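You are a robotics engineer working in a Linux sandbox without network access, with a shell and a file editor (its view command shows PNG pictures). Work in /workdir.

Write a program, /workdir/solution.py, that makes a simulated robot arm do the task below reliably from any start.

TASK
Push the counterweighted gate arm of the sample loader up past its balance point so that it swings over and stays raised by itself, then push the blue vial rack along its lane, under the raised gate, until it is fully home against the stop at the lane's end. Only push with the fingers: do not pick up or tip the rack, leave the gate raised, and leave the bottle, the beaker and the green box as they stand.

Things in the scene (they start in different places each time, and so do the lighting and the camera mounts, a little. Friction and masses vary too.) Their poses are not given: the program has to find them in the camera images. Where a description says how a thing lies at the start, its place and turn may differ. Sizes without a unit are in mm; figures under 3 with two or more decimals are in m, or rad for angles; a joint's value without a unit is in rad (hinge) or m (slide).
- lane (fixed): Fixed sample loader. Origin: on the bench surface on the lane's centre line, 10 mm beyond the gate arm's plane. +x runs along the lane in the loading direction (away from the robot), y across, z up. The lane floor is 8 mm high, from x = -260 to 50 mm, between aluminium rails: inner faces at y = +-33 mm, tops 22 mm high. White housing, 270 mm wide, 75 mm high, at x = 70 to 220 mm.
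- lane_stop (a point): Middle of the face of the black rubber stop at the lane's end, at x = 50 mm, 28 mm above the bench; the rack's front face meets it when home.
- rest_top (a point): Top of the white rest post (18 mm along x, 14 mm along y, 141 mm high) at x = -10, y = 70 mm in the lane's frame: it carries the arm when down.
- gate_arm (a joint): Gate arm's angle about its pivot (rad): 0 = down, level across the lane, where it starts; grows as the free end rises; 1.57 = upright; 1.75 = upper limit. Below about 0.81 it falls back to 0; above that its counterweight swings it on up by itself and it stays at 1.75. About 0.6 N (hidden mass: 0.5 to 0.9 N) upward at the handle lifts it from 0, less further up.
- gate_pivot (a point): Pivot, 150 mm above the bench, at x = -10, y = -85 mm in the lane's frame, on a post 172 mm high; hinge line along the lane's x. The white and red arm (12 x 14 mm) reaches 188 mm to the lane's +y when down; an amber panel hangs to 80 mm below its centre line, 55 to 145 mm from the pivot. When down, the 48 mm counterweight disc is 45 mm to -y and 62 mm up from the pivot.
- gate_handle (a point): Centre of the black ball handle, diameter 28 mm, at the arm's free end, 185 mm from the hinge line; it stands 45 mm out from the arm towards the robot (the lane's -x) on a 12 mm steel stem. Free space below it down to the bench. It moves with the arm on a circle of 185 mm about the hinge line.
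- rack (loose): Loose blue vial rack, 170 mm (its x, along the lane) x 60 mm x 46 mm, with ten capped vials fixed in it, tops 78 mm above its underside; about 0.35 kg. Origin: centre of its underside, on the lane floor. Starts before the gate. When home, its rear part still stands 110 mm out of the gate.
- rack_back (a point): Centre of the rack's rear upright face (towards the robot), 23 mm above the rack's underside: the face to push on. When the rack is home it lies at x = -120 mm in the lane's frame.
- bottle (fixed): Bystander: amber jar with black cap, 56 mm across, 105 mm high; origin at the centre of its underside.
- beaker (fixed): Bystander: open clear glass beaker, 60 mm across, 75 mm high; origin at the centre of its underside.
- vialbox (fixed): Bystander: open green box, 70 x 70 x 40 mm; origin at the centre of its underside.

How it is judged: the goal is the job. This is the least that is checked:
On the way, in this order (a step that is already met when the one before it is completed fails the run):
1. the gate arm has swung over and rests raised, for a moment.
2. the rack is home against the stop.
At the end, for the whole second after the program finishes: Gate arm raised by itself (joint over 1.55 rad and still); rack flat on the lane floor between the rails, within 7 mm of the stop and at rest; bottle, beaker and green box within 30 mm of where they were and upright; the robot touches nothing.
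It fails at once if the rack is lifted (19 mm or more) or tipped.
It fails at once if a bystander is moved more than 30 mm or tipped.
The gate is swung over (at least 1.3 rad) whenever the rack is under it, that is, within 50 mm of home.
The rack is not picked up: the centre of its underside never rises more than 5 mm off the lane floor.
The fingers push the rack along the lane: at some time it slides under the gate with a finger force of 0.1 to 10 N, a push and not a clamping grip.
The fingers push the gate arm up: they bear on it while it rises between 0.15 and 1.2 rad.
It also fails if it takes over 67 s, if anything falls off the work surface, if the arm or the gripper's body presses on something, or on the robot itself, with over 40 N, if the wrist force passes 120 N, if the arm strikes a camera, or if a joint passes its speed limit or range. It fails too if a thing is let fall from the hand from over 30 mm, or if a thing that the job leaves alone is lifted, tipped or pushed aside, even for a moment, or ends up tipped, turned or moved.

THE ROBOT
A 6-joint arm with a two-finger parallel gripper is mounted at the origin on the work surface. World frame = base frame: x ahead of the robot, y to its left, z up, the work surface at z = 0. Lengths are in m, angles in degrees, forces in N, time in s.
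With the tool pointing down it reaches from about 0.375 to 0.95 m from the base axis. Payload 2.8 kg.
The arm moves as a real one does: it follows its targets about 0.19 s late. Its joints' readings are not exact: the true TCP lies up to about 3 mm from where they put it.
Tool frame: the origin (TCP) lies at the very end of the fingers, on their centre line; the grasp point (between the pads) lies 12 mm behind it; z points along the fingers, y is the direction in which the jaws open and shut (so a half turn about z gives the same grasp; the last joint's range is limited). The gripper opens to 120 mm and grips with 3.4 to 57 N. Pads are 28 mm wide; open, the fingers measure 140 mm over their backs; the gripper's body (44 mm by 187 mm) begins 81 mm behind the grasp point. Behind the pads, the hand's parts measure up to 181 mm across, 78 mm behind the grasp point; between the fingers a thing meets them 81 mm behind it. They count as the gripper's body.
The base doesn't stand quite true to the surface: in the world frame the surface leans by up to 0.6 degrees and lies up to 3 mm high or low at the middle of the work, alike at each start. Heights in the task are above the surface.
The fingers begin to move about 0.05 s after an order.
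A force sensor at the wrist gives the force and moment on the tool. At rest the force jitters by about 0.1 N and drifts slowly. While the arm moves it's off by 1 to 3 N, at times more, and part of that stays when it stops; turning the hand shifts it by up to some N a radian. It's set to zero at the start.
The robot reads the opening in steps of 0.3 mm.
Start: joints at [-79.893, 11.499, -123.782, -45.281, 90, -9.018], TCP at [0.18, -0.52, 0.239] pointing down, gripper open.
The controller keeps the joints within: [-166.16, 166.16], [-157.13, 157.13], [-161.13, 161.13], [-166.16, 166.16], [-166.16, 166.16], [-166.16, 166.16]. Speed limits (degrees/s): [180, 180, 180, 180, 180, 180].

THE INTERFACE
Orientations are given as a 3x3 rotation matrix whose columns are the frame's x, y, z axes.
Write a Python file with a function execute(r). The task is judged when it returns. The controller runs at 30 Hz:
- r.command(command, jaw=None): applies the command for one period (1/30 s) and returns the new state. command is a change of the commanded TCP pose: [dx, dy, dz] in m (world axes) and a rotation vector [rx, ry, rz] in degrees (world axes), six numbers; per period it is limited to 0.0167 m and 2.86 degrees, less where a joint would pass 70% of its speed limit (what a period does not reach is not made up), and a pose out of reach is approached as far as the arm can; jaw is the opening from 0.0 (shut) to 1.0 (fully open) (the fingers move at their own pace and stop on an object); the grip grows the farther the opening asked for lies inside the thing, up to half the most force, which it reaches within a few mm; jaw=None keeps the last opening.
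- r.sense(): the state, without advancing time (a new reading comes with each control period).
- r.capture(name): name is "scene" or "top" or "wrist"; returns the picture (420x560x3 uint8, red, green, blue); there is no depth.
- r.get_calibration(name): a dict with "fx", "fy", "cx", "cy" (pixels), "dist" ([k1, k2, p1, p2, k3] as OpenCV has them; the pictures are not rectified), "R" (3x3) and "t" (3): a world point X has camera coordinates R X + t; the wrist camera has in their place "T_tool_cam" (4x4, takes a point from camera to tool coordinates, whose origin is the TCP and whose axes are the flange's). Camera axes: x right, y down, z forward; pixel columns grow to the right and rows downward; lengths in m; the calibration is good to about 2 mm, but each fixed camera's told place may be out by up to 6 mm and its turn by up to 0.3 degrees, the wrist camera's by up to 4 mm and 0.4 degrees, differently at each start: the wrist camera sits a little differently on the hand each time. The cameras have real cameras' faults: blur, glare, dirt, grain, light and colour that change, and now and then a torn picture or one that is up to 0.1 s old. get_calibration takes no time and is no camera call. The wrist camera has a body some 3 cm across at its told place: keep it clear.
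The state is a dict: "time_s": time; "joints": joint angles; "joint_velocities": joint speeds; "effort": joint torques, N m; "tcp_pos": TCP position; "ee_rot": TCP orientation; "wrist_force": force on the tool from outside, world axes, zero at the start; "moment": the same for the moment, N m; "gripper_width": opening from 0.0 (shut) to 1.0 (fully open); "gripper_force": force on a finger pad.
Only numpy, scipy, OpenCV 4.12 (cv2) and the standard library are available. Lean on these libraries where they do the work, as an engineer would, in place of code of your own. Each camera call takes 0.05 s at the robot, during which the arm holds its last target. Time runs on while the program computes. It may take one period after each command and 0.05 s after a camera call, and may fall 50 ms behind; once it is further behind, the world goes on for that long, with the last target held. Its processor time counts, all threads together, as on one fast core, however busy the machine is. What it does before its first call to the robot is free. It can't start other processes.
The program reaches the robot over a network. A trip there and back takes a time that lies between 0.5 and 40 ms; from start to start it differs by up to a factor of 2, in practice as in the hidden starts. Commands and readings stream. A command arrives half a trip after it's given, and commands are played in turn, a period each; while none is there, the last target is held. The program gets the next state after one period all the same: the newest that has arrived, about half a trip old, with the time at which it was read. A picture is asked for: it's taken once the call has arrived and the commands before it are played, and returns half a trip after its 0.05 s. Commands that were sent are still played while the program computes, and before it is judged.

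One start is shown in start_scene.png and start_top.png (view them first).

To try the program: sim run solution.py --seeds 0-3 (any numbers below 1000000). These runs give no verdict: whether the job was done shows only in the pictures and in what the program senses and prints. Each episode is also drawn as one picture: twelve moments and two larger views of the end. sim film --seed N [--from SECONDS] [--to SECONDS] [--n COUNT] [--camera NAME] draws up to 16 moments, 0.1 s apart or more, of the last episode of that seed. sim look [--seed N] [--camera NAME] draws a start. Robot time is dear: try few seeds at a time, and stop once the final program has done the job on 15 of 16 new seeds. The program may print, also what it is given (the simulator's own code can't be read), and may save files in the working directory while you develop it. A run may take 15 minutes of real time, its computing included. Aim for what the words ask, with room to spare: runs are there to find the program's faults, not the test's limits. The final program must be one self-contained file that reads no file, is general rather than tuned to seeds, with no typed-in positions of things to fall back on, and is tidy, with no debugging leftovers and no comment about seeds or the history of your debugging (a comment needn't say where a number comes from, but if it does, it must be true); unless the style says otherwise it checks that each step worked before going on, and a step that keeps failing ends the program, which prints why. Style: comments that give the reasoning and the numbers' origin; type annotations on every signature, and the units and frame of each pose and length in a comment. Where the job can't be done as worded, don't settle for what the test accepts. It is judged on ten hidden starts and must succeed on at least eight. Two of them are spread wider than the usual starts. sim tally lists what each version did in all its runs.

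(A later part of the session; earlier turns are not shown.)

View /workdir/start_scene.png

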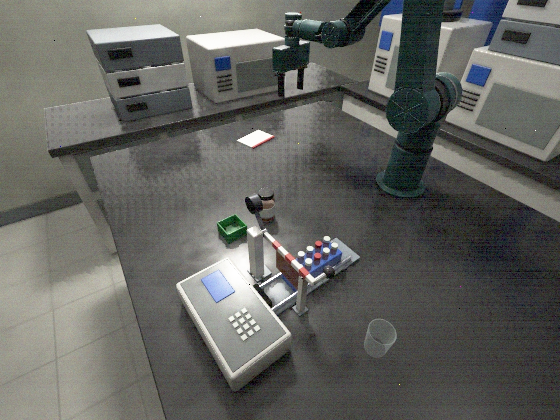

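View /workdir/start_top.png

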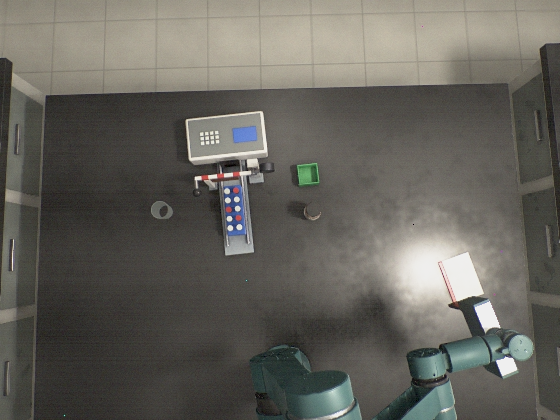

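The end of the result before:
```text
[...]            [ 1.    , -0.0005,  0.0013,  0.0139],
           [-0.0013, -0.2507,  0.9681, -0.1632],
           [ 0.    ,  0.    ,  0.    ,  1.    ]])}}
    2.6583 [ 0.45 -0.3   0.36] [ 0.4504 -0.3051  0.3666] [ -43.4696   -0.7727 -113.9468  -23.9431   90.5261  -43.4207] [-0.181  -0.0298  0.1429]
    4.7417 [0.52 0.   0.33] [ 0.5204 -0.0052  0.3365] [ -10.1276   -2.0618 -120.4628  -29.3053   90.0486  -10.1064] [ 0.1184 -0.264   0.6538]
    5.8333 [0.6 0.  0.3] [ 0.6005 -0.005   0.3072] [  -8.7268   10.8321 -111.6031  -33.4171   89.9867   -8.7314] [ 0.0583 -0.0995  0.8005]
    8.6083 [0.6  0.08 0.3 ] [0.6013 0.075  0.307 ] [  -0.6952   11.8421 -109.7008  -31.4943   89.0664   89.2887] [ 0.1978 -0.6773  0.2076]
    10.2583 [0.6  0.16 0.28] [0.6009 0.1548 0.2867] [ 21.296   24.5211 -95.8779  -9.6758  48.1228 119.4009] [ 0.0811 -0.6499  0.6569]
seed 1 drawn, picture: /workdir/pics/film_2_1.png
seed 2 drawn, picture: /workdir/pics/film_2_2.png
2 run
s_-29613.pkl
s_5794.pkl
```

```bash
cd /workdir; python3 -c "
import cv2,numpy as np,pickle
D=pickle.load(open('data/s_5794.pkl','rb'));E=pickle.load(open('data/s_-29613.pkl','rb'))
S=[s[1][...,::-1] for s in D['shots']];T=[s[1][...,::-1] for s in E['shots']]
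cv2.imwrite('m.png',np.vstack([np.hstack([S[6],S[9],S[10]]),np.hstack([T[6],T[9],T[10]]),np.hstack([S[11],S[12],S[13]])]))
cv2.imwrite('m2.png',cv2.resize(S[6],None,fx=2.5,fy=2.5,interpolation=cv2.INTER_CUBIC))
for s in D['log'][:12]:print(s['time_s'],s['tcp_pos'])
"
```

View /workdir/m.png

View /workdir/m2.png

```text
0.4167 [ 0.17940367 -0.51512252  0.23233425]
0.45 [ 0.17934842 -0.51499298  0.23216015]
0.4833 [ 0.17931445 -0.51479144  0.23190868]
0.5167 [ 0.17932217 -0.51481582  0.23193317]
0.55 [ 0.17937406 -0.51501712  0.23219072]
0.5833 [ 0.17937192 -0.51507124  0.23223784]
0.6167 [ 0.17942059 -0.51486742  0.23217216]
0.65 [ 0.18022124 -0.51432942  0.23258041]
0.6833 [ 0.18190316 -0.51408168  0.23424053]
0.7167 [ 0.18408894 -0.51405712  0.23680927]
0.75 [ 0.18654275 -0.5132804   0.23933329]
0.7833 [ 0.18954598 -0.51153663  0.2414701 ]
```

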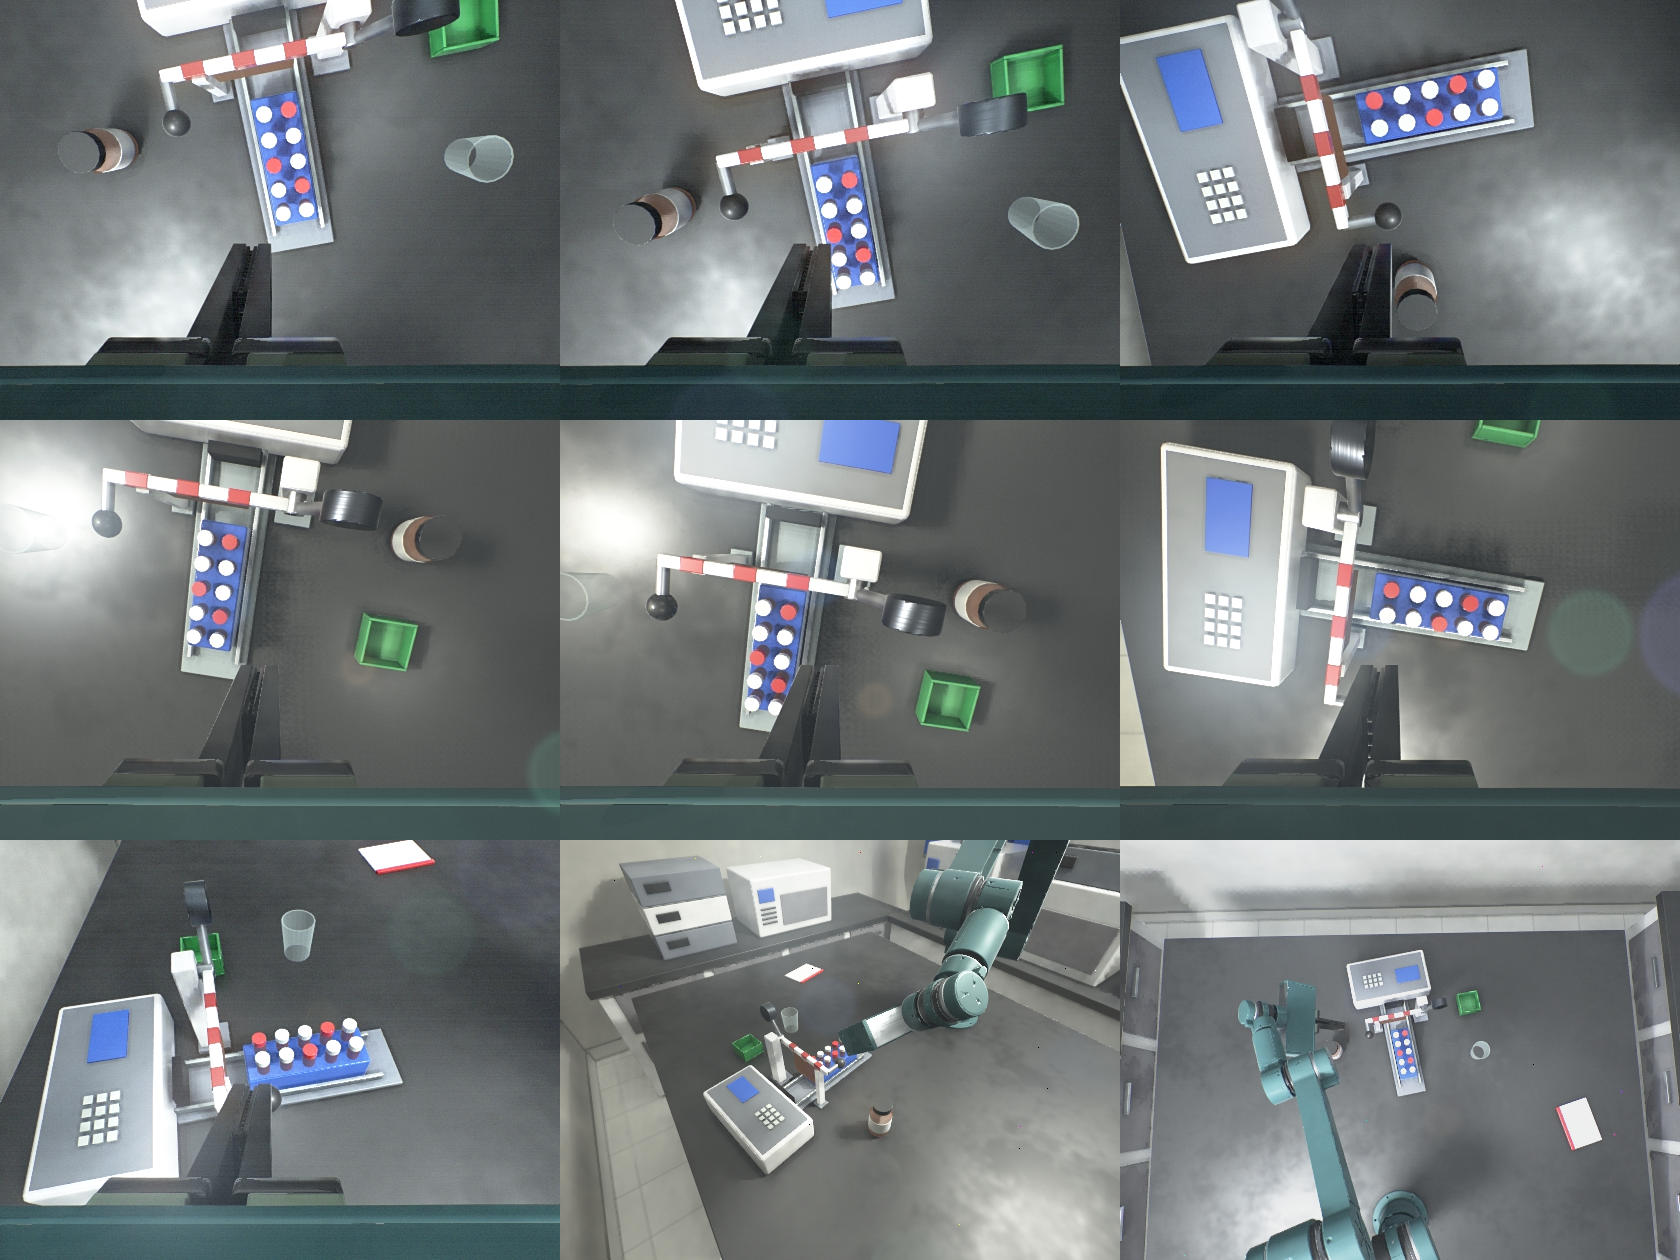

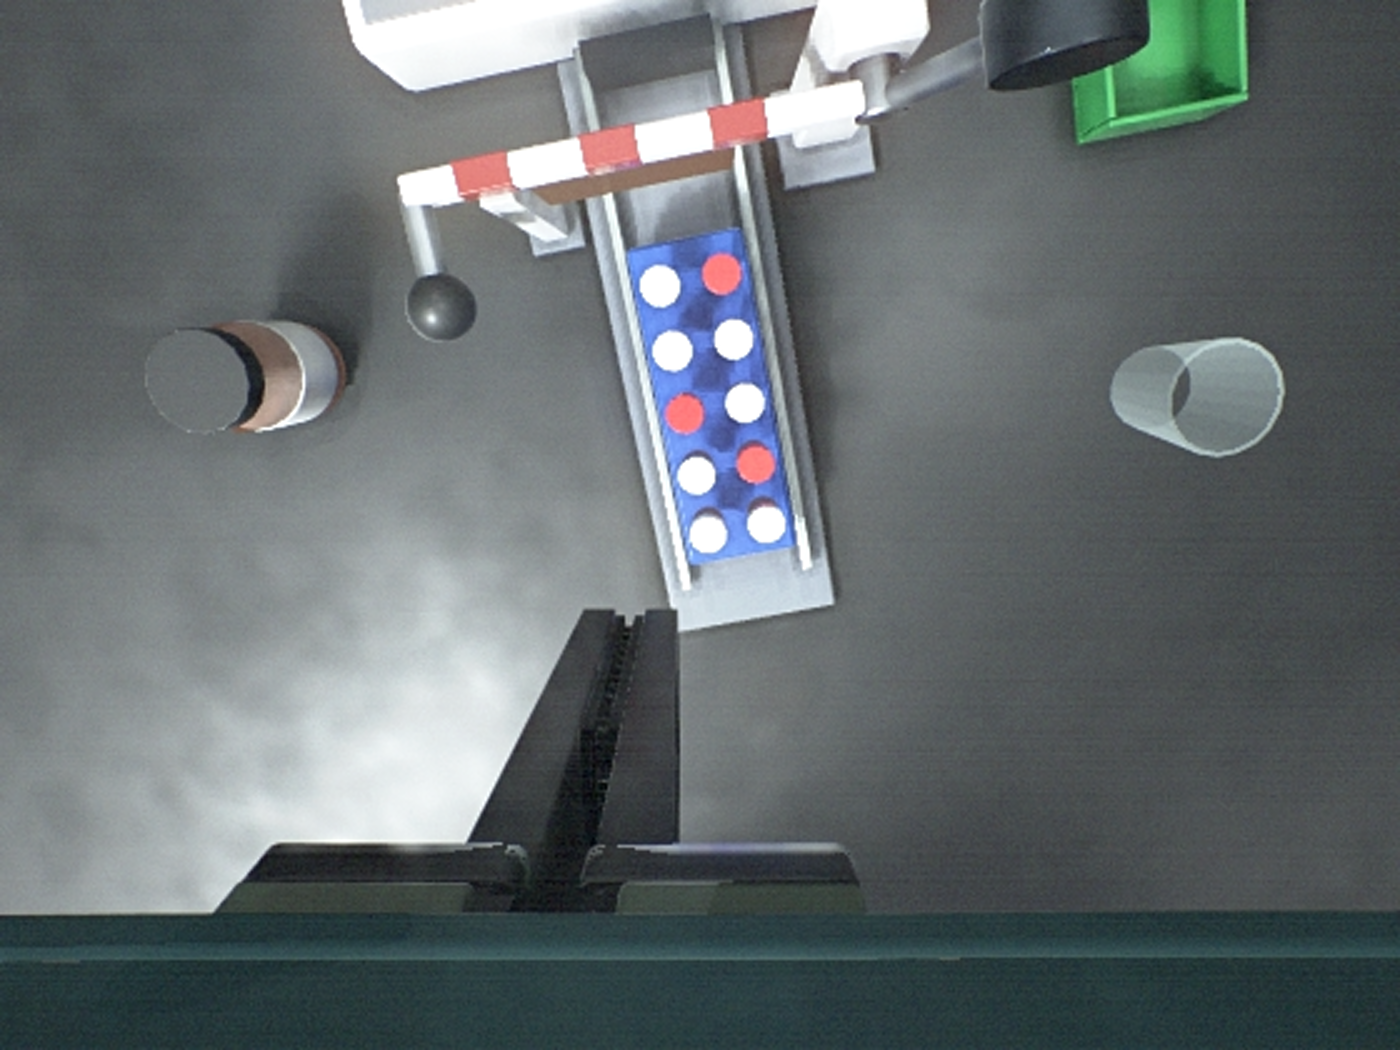

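```bash
cd /workdir; cat > meas.py <<'E'
import cv2,numpy as np,pickle,glob
from scipy.optimize import least_squares
np.set_printoptions(precision=1,suppress=True,linewidth=150)
def cam(D,i):
    n,im,s=D['shots'][i];c=D['cal'][n]
    K=np.array([[c['fx'],0,c['cx']],[0,c['fy'],c['cy']],[0,0,1]])
    if n=='wrist':
        T=np.eye(4);T[:3,:3]=s['ee_rot'];T[:3,3]=s['tcp_pos'];T=np.linalg.inv(T@c['T_tool_cam']);R,t=T[:3,:3],T[:3,3]
    else:R,t=c['R'],c['t']
    return im,K,np.array(c['dist']),R,t
def proj(C,X):return cv2.projectPoints(X.reshape(-1,3),cv2.Rodrigues(C[3])[0],C[4],C[1],C[2])[0].reshape(*X.shape[:-1],2)
def back(C,uv,z):
    d=np.c_[cv2.undistortPoints(np.float64(uv).reshape(-1,1,2),C[1],C[2])[:,0],np.ones(len(uv))]@C[3];o=-C[3].T@C[4]
    return o+d*((z-o[2])/d[:,2:])
rows=[]
for f in ['data/s_5794.pkl','data/s_-29613.pkl']:
  D=pickle.load(open(f,'rb'))
  for i in (6,9,10):
    C=cam(D,i);im=C[0].astype(float)
    red=(im[...,0]-np.maximum(im[...,1],im[...,2])>55).astype(np.uint8)
    n,l,st,ce=cv2.connectedComponentsWithStats(red);ce=ce[1:][st[1:,4]>90]
    S=back(C,ce,.157)*1e3;Q=back(C,ce,.086)*1e3
    o=np.argsort(-S[:,0]);print(f,i,'\n stripes',S[o[:3],:2][np.argsort(S[o[:3],1])].ravel(),' caps',Q[o[3:],:2].ravel())
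    if i==6:
        s=S[o[:3]];s=s[np.argsort(s[:,1])]/1e3;ey=s[2]-s[0];ey/=np.linalg.norm(ey);ex=np.cross(ey,[0,0,1])
        row=[]
        for z in(.157,.086,.054):
            u,v=np.meshgrid(np.arange(.14,-.14,-.0005),np.arange(.06,-.28,-.0005))
            X=s.mean(0)+v[...,None]*ex+u[...,None]*ey;X[...,2]=z
            m=proj(C,X).astype(np.float32);w=cv2.remap(C[0],m,None,cv2.INTER_CUBIC)[...,::-1].copy()
            for k in range(0,680,40):w[k,::4]=(0,255,0)
            for k in range(0,560,40):w[::4,k]=(0,255,0)
            row.append(w)
        rows.append(np.hstack(row))
cv2.imwrite('m.png',np.vstack(rows))
for s in D['log'][55:115:2]:print(s['time_s'],s['tcp_pos']*1e3,s['wrist_force'])
E
python3 meas.py
```

View /workdir/m.png

```text
data/s_5794.pkl 6 
 stripes [663.9 -31.4 654.8  17.8 645.5  66.7]  caps [612.8 -26.3 546.9  -8.7 522.1 -43.2]
data/s_5794.pkl 9 
 stripes [664.5 -31.4 655.4  17.3 646.4  66.1]  caps [613.2 -26.9 547.6  -9.2 522.7 -44.2]
data/s_5794.pkl 10 
 stripes [669.1 -29.8 660.1  19.4 650.6  68.1]  caps [618.3 -24.7 552.5  -7.1 527.5 -41.9]
data/s_-29613.pkl 6 
 stripes [639.2  22.5 647.2  71.4 655.  119. ]  caps [598.4  43.7 543.   83.5 507.9  59.1]
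data/s_-29613.pkl 9 
 stripes [640.   22.3 647.9  70.9 655.9 119.6]  caps [599.4  43.5 544.3  83.  508.8  59. ]
data/s_-29613.pkl 10 
 stripes [640.8  29.4 648.8  78.2 656.5 126.8]  caps [599.8  51.1 544.7  90.7 509.5  66.4]
2.225 [ 441.5 -310.1  364.5] [0.2 1.7 0.3]
2.2917 [ 445.9 -307.6  366.8] [1.4 0.4 0.4]
2.3583 [ 447.9 -306.   366.9] [0.1 0.5 0.6]
2.425 [ 449.  -305.3  366.6] [0.  0.5 0.8]
2.4917 [ 449.7 -305.1  366.6] [-0.1 -0.1  0.5]
2.5583 [ 450.  -305.1  366.6] [ 0.1 -0.2  0.6]
2.625 [ 450.3 -305.1  366.6] [-0.2 -0.3  0.6]
2.775 [ 450.6 -305.   366.6] [0.1 0.  0.4]
2.8417 [ 450.7 -305.1  366.7] [ 0.1 -0.3  0.3]
2.9083 [ 450.9 -304.7  366.6] [-0.5 -0.1  0.2]
2.975 [ 451.8 -303.4  366.6] [-0.1 -0.8  0.8]
3.0417 [ 453.8 -300.4  366.6] [ 0.6 -1.3  1.4]
3.1083 [ 455.3 -294.1  365.1] [ 0.3 -0.5  0.7]
3.175 [ 456.4 -284.   362.6] [ 0.2 -1.4  0.5]
3.2417 [ 458.6 -272.2  361.4] [ 0.2 -2.2 -0.3]
3.3083 [ 462.  -259.1  361. ] [ 0.8 -2.4  1.2]
3.375 [ 465.6 -244.3  359.7] [-1.2 -1.1  2.3]
3.4417 [ 469.4 -227.9  358.1] [-0.5  0.4  2.1]
3.5083 [ 473.6 -210.4  356.5] [1.3 0.7 2.2]
3.575 [ 478.  -192.   354.7] [1.2 0.3 1.5]
3.6417 [ 482.5 -173.   352.9] [-0.4 -2.5  1.9]
3.7083 [ 487.  -153.6  351. ] [ 0.1 -1.3  1.1]
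3.775 [ 491.5 -134.3  349.1] [-1.9  1.8  1. ]
3.8417 [ 495.7 -115.2  347.5] [-1.1 -0.1  2.1]
3.9083 [499.8 -96.9 347.3] [-0.1  1.8  2.4]
3.975 [503.9 -79.5 347.6] [0.2 1.4 1. ]
4.0417 [507.6 -63.2 346.5] [ 3.  -0.8 -0.4]
4.1083 [510.3 -48.1 344.2] [-0.5 -0.1  0.5]
4.175 [512.6 -34.9 342.1] [-2.9  0.9  0.9]
4.2417 [514.1 -23.7 339.7] [ 0.3 -0.1  0.4]
```

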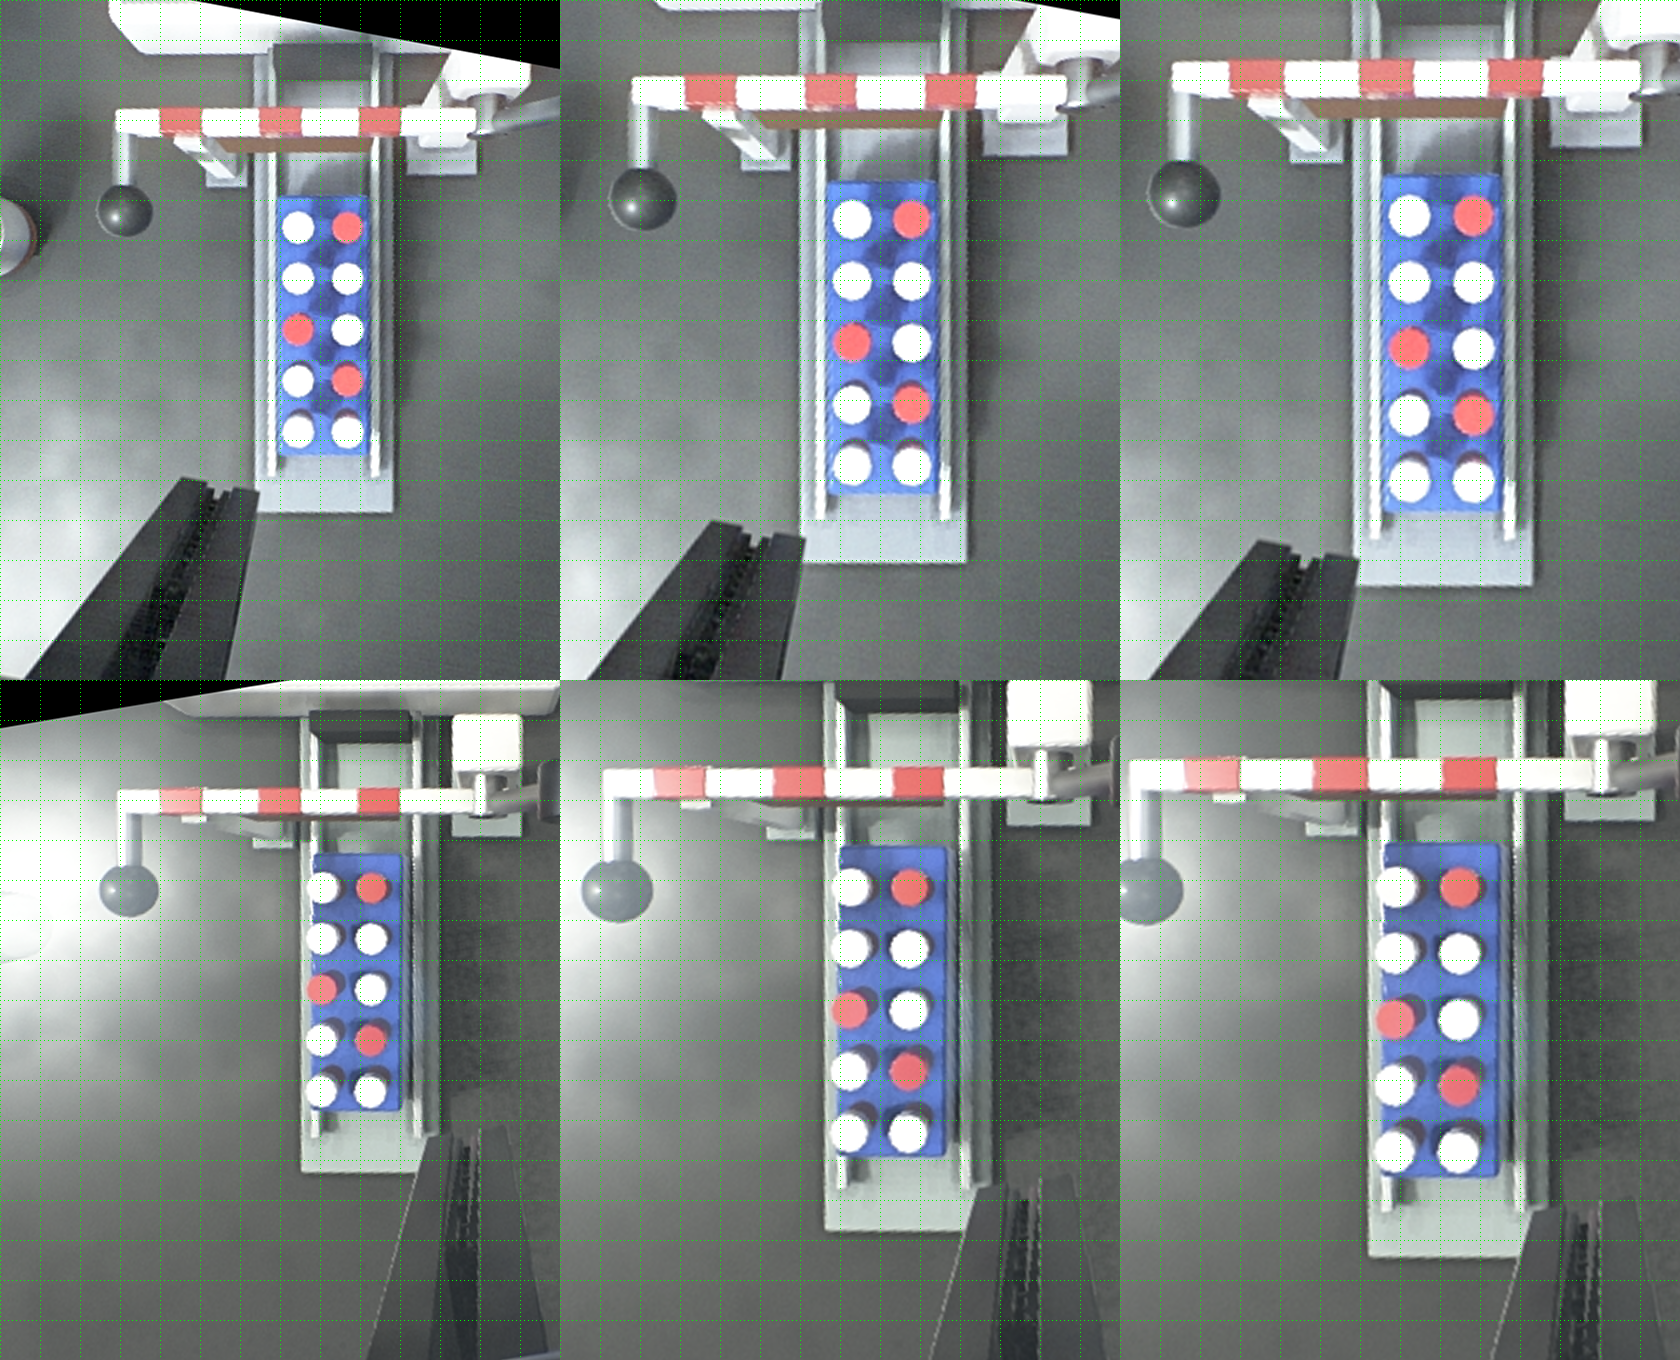

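```bash
cd /workdir; cat > solution.py <<'E'
"""Raise the sample loader's gate, then push the vial rack home.

1. The top camera finds the blue rack roughly.
2. The wrist camera finds the gate arm's red stripes from two sides, which
   fixes the lane's frame and the error of the camera's own mounting.
3. The shut fingers slide under the ball handle from the side and carry it
   along its circle until the counterweight takes over.
4. The shut fingers, pointing down, push the rack until the stop is felt.

Units: m, rad, s and N, unless a name or a comment says degrees.
A pose is a 4x4 matrix from the named frame to its parent. Frames:
  world  the robot's base;
  lane   as in the task: origin on the bench, x along the lane, z up;
  tool   origin at the TCP, z along the fingers, wrist camera on the +x side.
"""
from collections.abc import Callable
from dataclasses import dataclass
from typing import Any

import cv2
import numpy as np
from numpy.typing import ArrayLike
from scipy.spatial.transform import Rotation

Array = np.ndarray

# Sizes from the task description (m, lane frame).
PIVOT = np.array([-0.010, -0.085, 0.150])
ARM_WIDTH, ARM_HEIGHT = 0.012, 0.014      # along x and z, with the gate down
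HANDLE_X = PIVOT[0] - 0.045               # plane in which the ball moves
HANDLE_CIRCLE = 0.185                     # from the hinge line to the ball's centre
BALL_RADIUS = 0.014
RACK_LENGTH, RACK_WIDTH = 0.170, 0.060
RACK_TOP_Z, CAP_TOP_Z = 0.054, 0.086      # 46 and 78 mm above the 8 mm lane floor
RACK_HOME_X = 0.050 - RACK_LENGTH / 2     # the rack's centre when it meets the stop
FINGER_HALF_WIDTH = 0.014                 # along the tool's x
GATE_RAISED = 1.75                        # rad

# Markings, measured in rectified wrist pictures (m).
STRIPE_LENGTH, STRIPE_PITCH = 0.020, 0.050
MID_STRIPE = 0.105                        # from the hinge line to the middle stripe
CAP_PITCH_X, CAP_PITCH_Y, CAP_RADIUS = 0.031, 0.030, 0.0095

# Looking. At this TCP height (m) the fingers pass 90 mm over the counterweight
# and one wrist picture holds both the gate arm and the rack.
VIEW_Z = 0.33
MIN_SCORE = 0.55                          # least normalised correlation that counts as found

# Lifting. The fingers slope 35 degrees down: their upper side then faces within
# 35 degrees of the ball's path all the way, so the hand need not turn, and its
# body stays above the 105 mm bottle.
FINGER_SLOPE = np.radians(35)
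FINGER_OVERLAP = 0.018                    # m of finger beyond the point that bears the ball
BALL_CLEARANCE = 0.010                    # m between finger and ball on the way in
LIFT_END = 1.12                           # rad, 0.3 past the balance point

# Pushing. The TCP height (m, lane frame) is about midway between the lane floor
# and the rack's top, and above the 22 mm rails.
PUSH_Z = 0.030
RACK_CLEARANCE = 0.014                    # m between finger and rack on the way down
STOP_WINDOW = 0.010                       # m each side of the expected stop to feel for it
CREEP_SPEED = 0.004                       # m/s: under 1 mm of overrun in the arm's 0.19 s lag
STOP_FORCE = 5.0                          # N on top of the rack's sliding friction
HOME_TOLERANCE = 0.004                    # m, allows for the error of the picture

PERIOD = 1 / 30                           # s
BUMP_FORCE = 15.0                         # N, well over the sensor's 3 N error in motion
ATTEMPTS = 2                              # per step; more would not fit in the 67 s allowed
OPEN, SHUT = 1.0, 0.0


class StepFailed(Exception):
    """A step did not work; the message says why."""


# ---------------------------------------------------------------- geometry

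def pose(position: ArrayLike, rotation: ArrayLike = np.eye(3)) -> Array:
    """Pose from a position (m) and a 3x3 rotation, both in the parent frame."""
    matrix = np.eye(4)
    matrix[:3, :3], matrix[:3, 3] = rotation, position
    return matrix


def turn(axis: str, angle: float) -> Array:
    """Rotation by angle (rad) about the axis 'x', 'y' or 'z'."""
    return Rotation.from_euler(axis, angle).as_matrix()


def yaw_of(frame: Array) -> float:
    """Heading (rad) of a pose's x axis about its parent's z."""
    return float(np.arctan2(frame[1, 0], frame[0, 0]))


def rotation_between(start: Array, end: Array) -> Array:
    """Rotation vector (rad, parent's axes) that turns one pose into another."""
    return Rotation.from_matrix(end[:3, :3] @ start[:3, :3].T).as_rotvec()


def on_gate(radius: float, angle: float, x: float) -> Array:
    """Point (m, lane frame) at radius (m) along the gate at angle (rad), in the plane x (m)."""
    return np.array([x, PIVOT[1] + radius * np.cos(angle), PIVOT[2] + radius * np.sin(angle)])


# Tool orientations in the lane frame.
DOWN = turn("x", np.pi)                                   # camera towards the housing
DOWN_ACROSS = turn("z", -np.pi / 2) @ DOWN                # camera towards the pivot
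SLOPED = turn("x", FINGER_SLOPE - np.pi / 2) @ DOWN_ACROSS  # fingers towards the pivot, camera up


# ------------------------------------------------------------------ motion

class Arm:
    """Turns TCP poses (world frame, m) into the robot's stream of pose changes."""

    def __init__(self, robot: Any) -> None:
        self.robot = robot
        self.state = robot.sense()
        self.target = self.measured()     # commanded TCP pose, world frame

    def measured(self) -> Array:
        """TCP pose (world frame, m) of the newest reading."""
        return pose(self.state["tcp_pos"], self.state["ee_rot"])

    def force(self) -> Array:
        """Force on the tool (N, world axes) of the newest reading."""
        return np.asarray(self.state["wrist_force"])

    def step(self, target: Array, jaw: float | None = None) -> None:
        """Command the TCP pose target (world frame, m) for one period."""
        shift = target[:3, 3] - self.target[:3, 3]
        spin = np.degrees(rotation_between(self.target, target))
        self.state = self.robot.command(np.r_[shift, spin], jaw)
        self.target = target

    def hold(self, seconds: float) -> Array:
        """Keep the target; return the mean force meanwhile (N, world axes)."""
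        forces = []
        for _ in range(round(seconds / PERIOD)):
            self.step(self.target)
            forces.append(self.force())
        return np.mean(forces, axis=0)

    def follow(self, path: Callable[[float], Array], seconds: float,
               jaw: float | None = None) -> None:
        """Run along path (0..1 to a TCP pose, world frame), easing in and out.

        On a bump it backs off along the same path and raises StepFailed.
        """
        times = np.linspace(0, 1, int(np.ceil(seconds / PERIOD)) + 1)
        shares = times * times * (3 - 2 * times)
        for index in range(1, len(shares)):
            self.step(path(shares[index]), jaw)
            bump = np.linalg.norm(self.force())
            if bump > BUMP_FORCE:
                # Twelve periods are twice the lag, so this ends before the contact.
                for share in shares[:index][::-1][:12]:
                    self.step(path(share))
                raise StepFailed(f"the hand met {bump:.0f} N on its way")

    def move(self, goal: Array, speed: float = 0.2, jaw: float | None = None) -> None:
        """Go straight to goal (TCP pose, world frame) at a mean speed (m/s)."""
        start = self.target
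        shift, spin = goal[:3, 3] - start[:3, 3], rotation_between(start, goal)

        def path(share: float) -> Array:
            return pose(start[:3, 3] + share * shift,
                        Rotation.from_rotvec(share * spin).as_matrix() @ start[:3, :3])

        # A mean 0.9 rad/s peaks at 77 degrees/s, inside the controller's 86.
        self.follow(path, max(np.linalg.norm(shift) / speed, np.linalg.norm(spin) / 0.9, 0.4), jaw)

    def arrive(self, goal: Array, speed: float = 0.2, jaw: float | None = None) -> None:
        """As move, then come to rest and make sure the goal is reached.

        The controller takes only changes and drops what it cannot reach, so the
        tally of the target is renewed from the reading at rest.
        """
        for _ in range(3):
            self.move(goal, speed, jaw)
            self.hold(0.5)
            self.target = self.measured()
            miss = np.linalg.norm(goal[:3, 3] - self.target[:3, 3])
            if miss < 0.002 and np.linalg.norm(rotation_between(self.target, goal)) < 0.01:
                return
        raise StepFailed(f"the arm stays {miss * 1000:.0f} mm from {goal[:3, 3].round(3)}")


# ------------------------------------------------------------------ vision

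@dataclass
class View:
    """A picture with the camera that took it."""
    image: Array            # RGB, float32
    matrix: Array           # 3x3 intrinsics, pixels
    distortion: Array       # OpenCV's five coefficients
    from_world: Array       # pose of the world in the camera frame, m


@dataclass
class Pattern:
    """How a flat marking looks: columns run along its frame's x, rows along its y."""
    name: str
    template: Array
    cell: float                             # m per template pixel
    feature: Callable[[Array], Array]       # RGB picture to the map that is compared


def take_view(arm: Arm, camera: str) -> View:
    """Photograph with the arm at rest; the median of three removes a torn picture."""
    a, b, c = (arm.robot.capture(camera) for _ in range(3))
    image = np.maximum(np.minimum(a, b), np.minimum(np.maximum(a, b), c))
    arm.state = arm.robot.sense()
    cal = arm.robot.get_calibration(camera)
    if camera == "wrist":
        from_world = np.linalg.inv(arm.measured() @ cal["T_tool_cam"])
    else:
        from_world = pose(cal["t"], cal["R"])
    matrix = np.array([[cal["fx"], 0, cal["cx"]], [0, cal["fy"], cal["cy"]], [0, 0, 1]])
    return View(image.astype(np.float32), matrix, np.asarray(cal["dist"], float), from_world)


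def blueness(image: Array) -> Array:
    """High on the rack; nil on grey, and so on glare."""
    return np.maximum(image[..., 2] - np.maximum(image[..., 0], image[..., 1]), 0)


def redness(image: Array) -> Array:
    """High on the stripes; nil on grey and on amber, which has more green than blue."""
    red, green, blue = cv2.split(image)
    return np.maximum(red - green - np.maximum(green - blue, 0), 0)


def red_channel(image: Array) -> Array:
    """High on white and red caps alike, low on the blue rack."""
    return np.ascontiguousarray(image[..., 0])


def draw(inside: Callable[[Array, Array], Array], half_size: tuple[float, float],
         cell: float) -> Array:
    """Template of the region inside(x, y) (m, from its centre), drawn with soft edges."""
    fine = 5
    counts = [2 * round(half / cell) + 1 for half in half_size]
    x, y = np.meshgrid(*[(np.arange(n * fine) - (n * fine - 1) / 2) * cell / fine for n in counts])
    return cv2.resize(inside(x, y).astype(np.float32), counts, interpolation=cv2.INTER_AREA)


def in_cap(x: Array, y: Array) -> Array:
    """Which points (m, from the rack's centre) lie on one of the 5 x 2 caps."""
    row = np.clip(np.round(x / CAP_PITCH_X), -2, 2)
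    return np.hypot(x - row * CAP_PITCH_X, np.abs(y) - CAP_PITCH_Y / 2) < CAP_RADIUS


def in_blue(x: Array, y: Array) -> Array:
    """Which points (m, from the rack's centre) show the rack's blue top."""
    return (np.abs(x) < RACK_LENGTH / 2) & (np.abs(y) < RACK_WIDTH / 2) & ~in_cap(x, y)


def in_stripe(x: Array, y: Array) -> Array:
    """Which points (m, from the middle stripe, y along the arm) lie on a red stripe."""
    stripe = np.clip(np.round(y / STRIPE_PITCH), -1, 1)
    return (np.abs(x) < ARM_WIDTH / 2) & (np.abs(y - stripe * STRIPE_PITCH) < STRIPE_LENGTH / 2)


# The cells match the cameras: about 3 mm a pixel from the top, 1 mm from the wrist.
RACK = Pattern("rack", draw(in_blue, (0.105, 0.050), 0.003), 0.003, blueness)
CAPS = Pattern("vial caps", draw(in_cap, (0.078, 0.026), 0.001), 0.001, red_channel)
STRIPES = Pattern("gate stripes", draw(in_stripe, (0.012, 0.075), 0.001), 0.001, redness)


def peak_offset(values: Array, index: int) -> float:
    """Offset (in samples) from values[index] to the top of a parabola through its neighbours."""
    if not 0 < index < len(values) - 1:
        return 0.0
    before, top, after = values[index - 1:index + 2]
    return float(0.5 * (before - after) / min(before - 2 * top + after, -1e-9))


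def match(view: View, pattern: Pattern, guess: Array, reach: tuple[float, float],
          angles: Array) -> tuple[Array, float]:
    """Best pose (world frame, m) of a pattern in the xy plane of guess, and its score.

    The picture is rectified onto that plane. The search covers reach (m) each
    way along the guess's x and y, and the evenly spaced angles (rad) about its z.
    """
    feature = pattern.feature(view.image)
    size = np.array(pattern.template.shape[::-1]) + 2 * np.round(np.divide(reach, pattern.cell))
    columns, rows = size.astype(int)
    centre = (size - 1) / 2
    grid = np.array([[pattern.cell, 0, -centre[0] * pattern.cell],
                     [0, pattern.cell, -centre[1] * pattern.cell], [0, 0, 1]])
    poses, scores = [], []
    for angle in angles:
        plane = guess @ pose(np.zeros(3), turn("z", angle))
        pixel_to_ray = (view.from_world @ plane)[:3, [0, 1, 3]] @ grid
        maps = cv2.initUndistortRectifyMap(view.matrix, view.distortion, np.linalg.inv(pixel_to_ray),
                                           np.eye(3), (columns, rows), cv2.CV_32FC1)
        flat = cv2.remap(feature, *maps, cv2.INTER_LINEAR)
        # A faint chequer keeps blank regions from correlating by rounding error.
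        flat += 4 * (np.add.outer(np.arange(rows), np.arange(columns)) % 2).astype(np.float32)
        result = cv2.matchTemplate(flat, pattern.template, cv2.TM_CCOEFF_NORMED)
        _, score, _, (column, row) = cv2.minMaxLoc(result)
        spot = np.array([column + peak_offset(result[row], column),
                         row + peak_offset(result[:, column], row)])
        offset = (spot - (np.array(result.shape[::-1]) - 1) / 2) * pattern.cell
        poses.append(plane @ pose([*offset, 0]))
        scores.append(score)
    best = int(np.argmax(scores))
    return poses[best], scores[best]


def find(arm: Arm, camera: str, pattern: Pattern, guess: Array, reach: tuple[float, float],
         angles: Array) -> Array:
    """As match, on fresh pictures until one is convincing; the pose is in the world frame."""
    for _ in range(3):
        found, score = match(take_view(arm, camera), pattern, guess, reach, angles)
        print(f"  {pattern.name} {score:.2f} {(found[:3,3]*1000).round(1)} {np.degrees(yaw_of(found)):.2f} t={arm.state['time_s']:.1f}")  #DBG
        if score >= MIN_SCORE:
            return found
    raise StepFailed(f"no {pattern.name} where expected in the {camera} picture (score {score:.2f})")


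def sweep(limit_degrees: float, step_degrees: float) -> Array:
    """Angles (rad) from -limit to +limit."""
    return np.radians(np.arange(-limit_degrees, limit_degrees + step_degrees / 2, step_degrees))


# ------------------------------------------------------------------- steps

@dataclass
class Loader:
    """What the survey found."""
    lane: Array             # pose of the lane in the world frame, m
    camera_error: Array     # how far off the wrist camera sees things: m, tool axes


def survey(arm: Arm) -> Loader:
    """Find the lane. Ends with the hand over the handle, turned across the lane."""
    # Search the bench ahead of the robot, over the arm's reach (0.375 to 0.95 m).
    ahead = pose([0.62, 0.0, RACK_TOP_Z])
    rack = find(arm, "top", RACK, ahead, (0.33, 0.42), sweep(45, 3))
    under_rack = rack @ pose([0, 0, -RACK_TOP_Z])   # on the bench, world frame

    # Go by way of a point on the arc round the base: the chord could come too near it.
    first = under_rack @ pose([0.01, 0, VIEW_Z], DOWN)
    ends = np.array([arm.target[:2, 3], first[:2, 3]])
    middle = ends.sum(axis=0)
    middle *= np.linalg.norm(ends, axis=1).mean() / np.linalg.norm(middle)
    half_turn = Rotation.from_rotvec(rotation_between(arm.target, first) / 2).as_matrix()
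    arm.move(pose([*middle, VIEW_Z], half_turn @ arm.target[:3, :3]), 0.25, OPEN)
    arm.arrive(first, 0.25)

    # The rack starts before the gate, so the arm is at least half a rack ahead of its centre.
    stripes = pose(on_gate(MID_STRIPE, 0, PIVOT[0]) + [0, 0, ARM_HEIGHT / 2])   # lane frame
    guess = under_rack @ pose([0.14, stripes[1, 3], stripes[2, 3]])
    rough = find(arm, "wrist", STRIPES, guess, (0.06, 0.035), sweep(9, 1.5))

    # The mounting error turns with the hand and the gate does not:
    # seen = true + R_tool @ error. Two views a quarter turn apart give both.
    seen, tools = [], []
    across = rough @ np.linalg.inv(stripes) @ pose([-0.045, 0.09, VIEW_Z], DOWN_ACROSS)
    for second in (False, True):
        if second:
            arm.arrive(across)
        seen.append(find(arm, "wrist", STRIPES, rough, (0.015, 0.015), sweep(2, 0.25)))
        tools.append(arm.measured()[:2, :2])
    error = np.linalg.solve(tools[0] - tools[1], seen[0][:2, 3] - seen[1][:2, 3])
    if np.linalg.norm(error) > 0.012:     # the told 4 mm, 0.4 degrees and 3 mm add up to 9 mm
        raise StepFailed("the two wrist views of the gate disagree")
    centre = [*(seen[0][:2, 3] - tools[0] @ error), stripes[2, 3]]
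    yaw = np.mean([yaw_of(frame) for frame in seen])
    print("  err", error*1000, np.degrees(yaw))  #DBG
    return Loader(pose(centre, turn("z", yaw)) @ np.linalg.inv(stripes), np.r_[error, 0])


def under_handle(angle: float, clearance: float = 0.0, overlap: float = FINGER_OVERLAP) -> Array:
    """TCP pose (lane frame) that puts the fingers under the ball of a gate at angle (rad).

    They lie clearance (m) below the ball and reach overlap (m) past it.
    """
    ball = pose(on_gate(HANDLE_CIRCLE, angle, HANDLE_X), SLOPED)
    return ball @ pose([-(BALL_RADIUS + FINGER_HALF_WIDTH + clearance), 0, overlap])


def raise_gate(arm: Arm, loader: Loader) -> None:
    """Lift the handle past the balance point and see that the gate has swung over."""
    lane = loader.lane
    outside = under_handle(0, BALL_CLEARANCE, -0.045)
    arm.move(lane @ pose([*outside[:2, 3], 0.27], SLOPED), jaw=SHUT)
    arm.arrive(lane @ outside, 0.12)
    arm.move(lane @ under_handle(0, BALL_CLEARANCE), 0.07)
    arm.move(lane @ under_handle(0), 0.02)
    arm.follow(lambda share: lane @ under_handle(share * LIFT_END), 3.2)
    arm.hold(0.3)

    # From here the camera sees the side of the raised arm that faces the robot.
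    arm.arrive(lane @ pose([-0.15, 0.07, VIEW_Z], SLOPED))
    side = pose(on_gate(MID_STRIPE, GATE_RAISED, PIVOT[0] - ARM_WIDTH / 2),
                turn("x", GATE_RAISED) @ turn("y", np.pi / 2))
    find(arm, "wrist", STRIPES, lane @ side, (0.018, 0.018), sweep(4, 2))


def locate_rack(arm: Arm, loader: Loader) -> Array:
    """Look down on the lane; return the rack's centre (x, y in m, lane frame)."""
    arm.arrive(loader.lane @ pose([-0.11, 0.02, VIEW_Z], DOWN), jaw=OPEN)
    # The search covers the lane from its near end to a little past the stop.
    caps = find(arm, "wrist", CAPS, loader.lane @ pose([-0.11, 0, CAP_TOP_Z]),
                (0.09, 0.015), sweep(3, 0.75))
    centre = caps[:3, 3] - arm.measured()[:3, :3] @ loader.camera_error
    print("  rack lane", (np.linalg.inv(loader.lane) @ np.r_[centre, 1])[:2]*1000)  #DBG
    return (np.linalg.inv(loader.lane) @ np.r_[centre, 1])[:2]


def push_rack(arm: Arm, loader: Loader, rack: Array) -> None:
    """Push the rack from its centre at rack (x, y in m, lane frame) until the stop is felt."""
    def behind(centre_x: float, z: float = PUSH_Z) -> Array:
        """TCP pose (world frame) that touches a rack centred at centre_x (m, lane frame)."""
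        return loader.lane @ pose([centre_x - RACK_LENGTH / 2 - FINGER_HALF_WIDTH, 0, z], DOWN)

    start = rack[0] - RACK_CLEARANCE
    arm.arrive(behind(start, CAP_TOP_Z + 0.04), jaw=SHUT)
    arm.move(behind(start), 0.08)
    arm.move(behind(rack[0]), 0.03)
    x = max(RACK_HOME_X - STOP_WINDOW, rack[0])
    arm.move(behind(x), 0.04)
    arm.hold(0.3)

    # The force at rest holds the sensor's offset and the rack's friction.
    along, resting = loader.lane[:3, 0], arm.hold(0.2)
    felt = False
    while not felt and x < RACK_HOME_X + STOP_WINDOW:
        x += CREEP_SPEED * PERIOD
        arm.step(behind(x))
        felt = (resting - arm.force()) @ along > STOP_FORCE
    print("  stop", felt, (x-RACK_HOME_X)*1000, (np.linalg.inv(behind(RACK_HOME_X))@arm.measured())[:3,3]*1000, resting, arm.state['time_s'])  #DBG
    arm.step(behind(x - 0.001))           # takes back what the arm has yet to follow
    arm.move(behind(x - 0.02), 0.04)
    arm.move(behind(x - 0.02, CAP_TOP_Z + 0.04), 0.15)
    if not felt:
        raise StepFailed("the stop was not felt")


def load_rack(arm: Arm, loader: Loader) -> None:
    """Push the rack home and see that it is there."""
    push_rack(arm, loader, locate_rack(arm, loader))
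    gap = RACK_HOME_X - locate_rack(arm, loader)[0]
    if abs(gap) > HOME_TOLERANCE:
        raise StepFailed(f"the rack is {gap * 1000:.0f} mm from the stop")


def attempt(name: str, step: Callable[[Arm, Loader], None], arm: Arm, loader: Loader) -> None:
    """Run a step, again if it fails; the last failure is passed on."""
    for number in range(1, ATTEMPTS + 1):
        try:
            step(arm, loader)
            print(f"{name}: done")
            return
        except StepFailed as failure:
            print(f"{name}, attempt {number}: {failure}")
            # Draw the fingers out along their own line, then rise clear of everything.
            arm.move(arm.target @ pose([0, 0, -0.06]), 0.1)
            arm.move(pose([*arm.target[:2, 3], max(VIEW_Z, arm.target[2, 3])], arm.target[:3, :3]))
    raise StepFailed(f"{name} failed {ATTEMPTS} times")


def execute(r: Any) -> None:
    """Do the job with the robot r, or print why not."""
    arm = Arm(r)
    try:
        loader = survey(arm)
        attempt("raising the gate", raise_gate, arm, loader)
        attempt("pushing the rack", load_rack, arm, loader)
    except StepFailed as failure:
        print(f"Stopped: {failure}")
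E
cat > tail.py <<'E'

import pickle
_ex=execute; _tv=take_view; _V=[]; _L=[]
def take_view(arm,camera):
    v=_tv(arm,camera); _V.append((camera,v.image.astype(np.uint8),v.matrix,v.distortion,v.from_world,arm.state['time_s'])); return v
_st=Arm.step
def _step(self,t,jaw=None):
    _st(self,t,jaw); _L.append((self.state,t))
Arm.step=_step
def execute(r):
    try:_ex(r)
    finally:
        if _V:
            im=r.capture('scene')
            k=f"{int(abs(r.get_calibration('top')['t'][0])*1e6)}"
            J=np.array([l[0]['joints'] for l in _L]);print('id',k,'J',J.min(0).round(),J.max(0).round())
            pickle.dump((_V,_L,im,r.get_calibration('scene')),open(f"data/r_{k}.pkl",'wb'))
E
cat > off.py <<'E'
import pickle,time,numpy as np,glob,cv2
from solution import *
for f in ['data/s_5794.pkl','data/s_-29613.pkl']:
    D=pickle.load(open(f,'rb'))
    def V(i):
        n,im,s=D['shots'][i];c=D['cal'][n]
        K=np.array([[c['fx'],0,c['cx']],[0,c['fy'],c['cy']],[0,0,1]])
        T=np.linalg.inv(pose(s['tcp_pos'],s['ee_rot'])@c['T_tool_cam']) if n=='wrist' else pose(c['t'],c['R'])
        return View(im.astype(np.float32),K,np.array(c['dist']),T)
    def M(*a):
        t=time.process_time();p,s=match(*a);print(a[1].name,(p[:3,3]*1e3).round(1),np.degrees(yaw_of(p)).round(2),round(s,2),round(time.process_time()-t,3));return p
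    p=M(V(0),RACK,pose([.62,0,.054]),(.33,.42),sweep(45,3))
    for i in(6,10):
        q=M(V(i),STRIPES,p@pose([.14,.02,.103]),(.06,.035),sweep(9,1.5))
        q=M(V(i),STRIPES,q,(.015,.015),sweep(2,.25))
        M(V(i),CAPS,q@pose([-.1,-.02,-.071]),(.09,.015),sweep(3,.75))
E
python3 off.py; for s in $(seq 100 139); do sim look --seed $s --camera top; done | tail -1
```

```text
rack [547.3 -13.2  54. ] 12.0 0.84 0.105
gate stripes [654.8  17.8 157. ] 10.5 0.94 0.022
gate stripes [654.8  17.8 157. ] 10.5 0.94 0.028
vial caps [549.3 -23.2  86. ] 10.5 0.95 0.02
gate stripes [659.9  19.1 157. ] 10.5 0.93 0.021
gate stripes [659.9  19.1 157. ] 10.5 0.93 0.027
vial caps [554.9 -21.5  86. ] 10.5 0.95 0.02
rack [550.4  75.1  54. ] -9.0 0.87 0.095
gate stripes [647.   71.5 157. ] -9.0 0.92 0.019
gate stripes [647.1  71.5 157. ] -9.25 0.93 0.024
vial caps [540.5  68.8  86. ] -10.0 0.87 0.019
gate stripes [648.6  78.3 157. ] -9.0 0.93 0.02
gate stripes [648.6  78.3 157. ] -9.25 0.95 0.024
vial caps [542.   76.2  86. ] -10.0 0.87 0.02
picture: /workdir/pics/look_48.png
```

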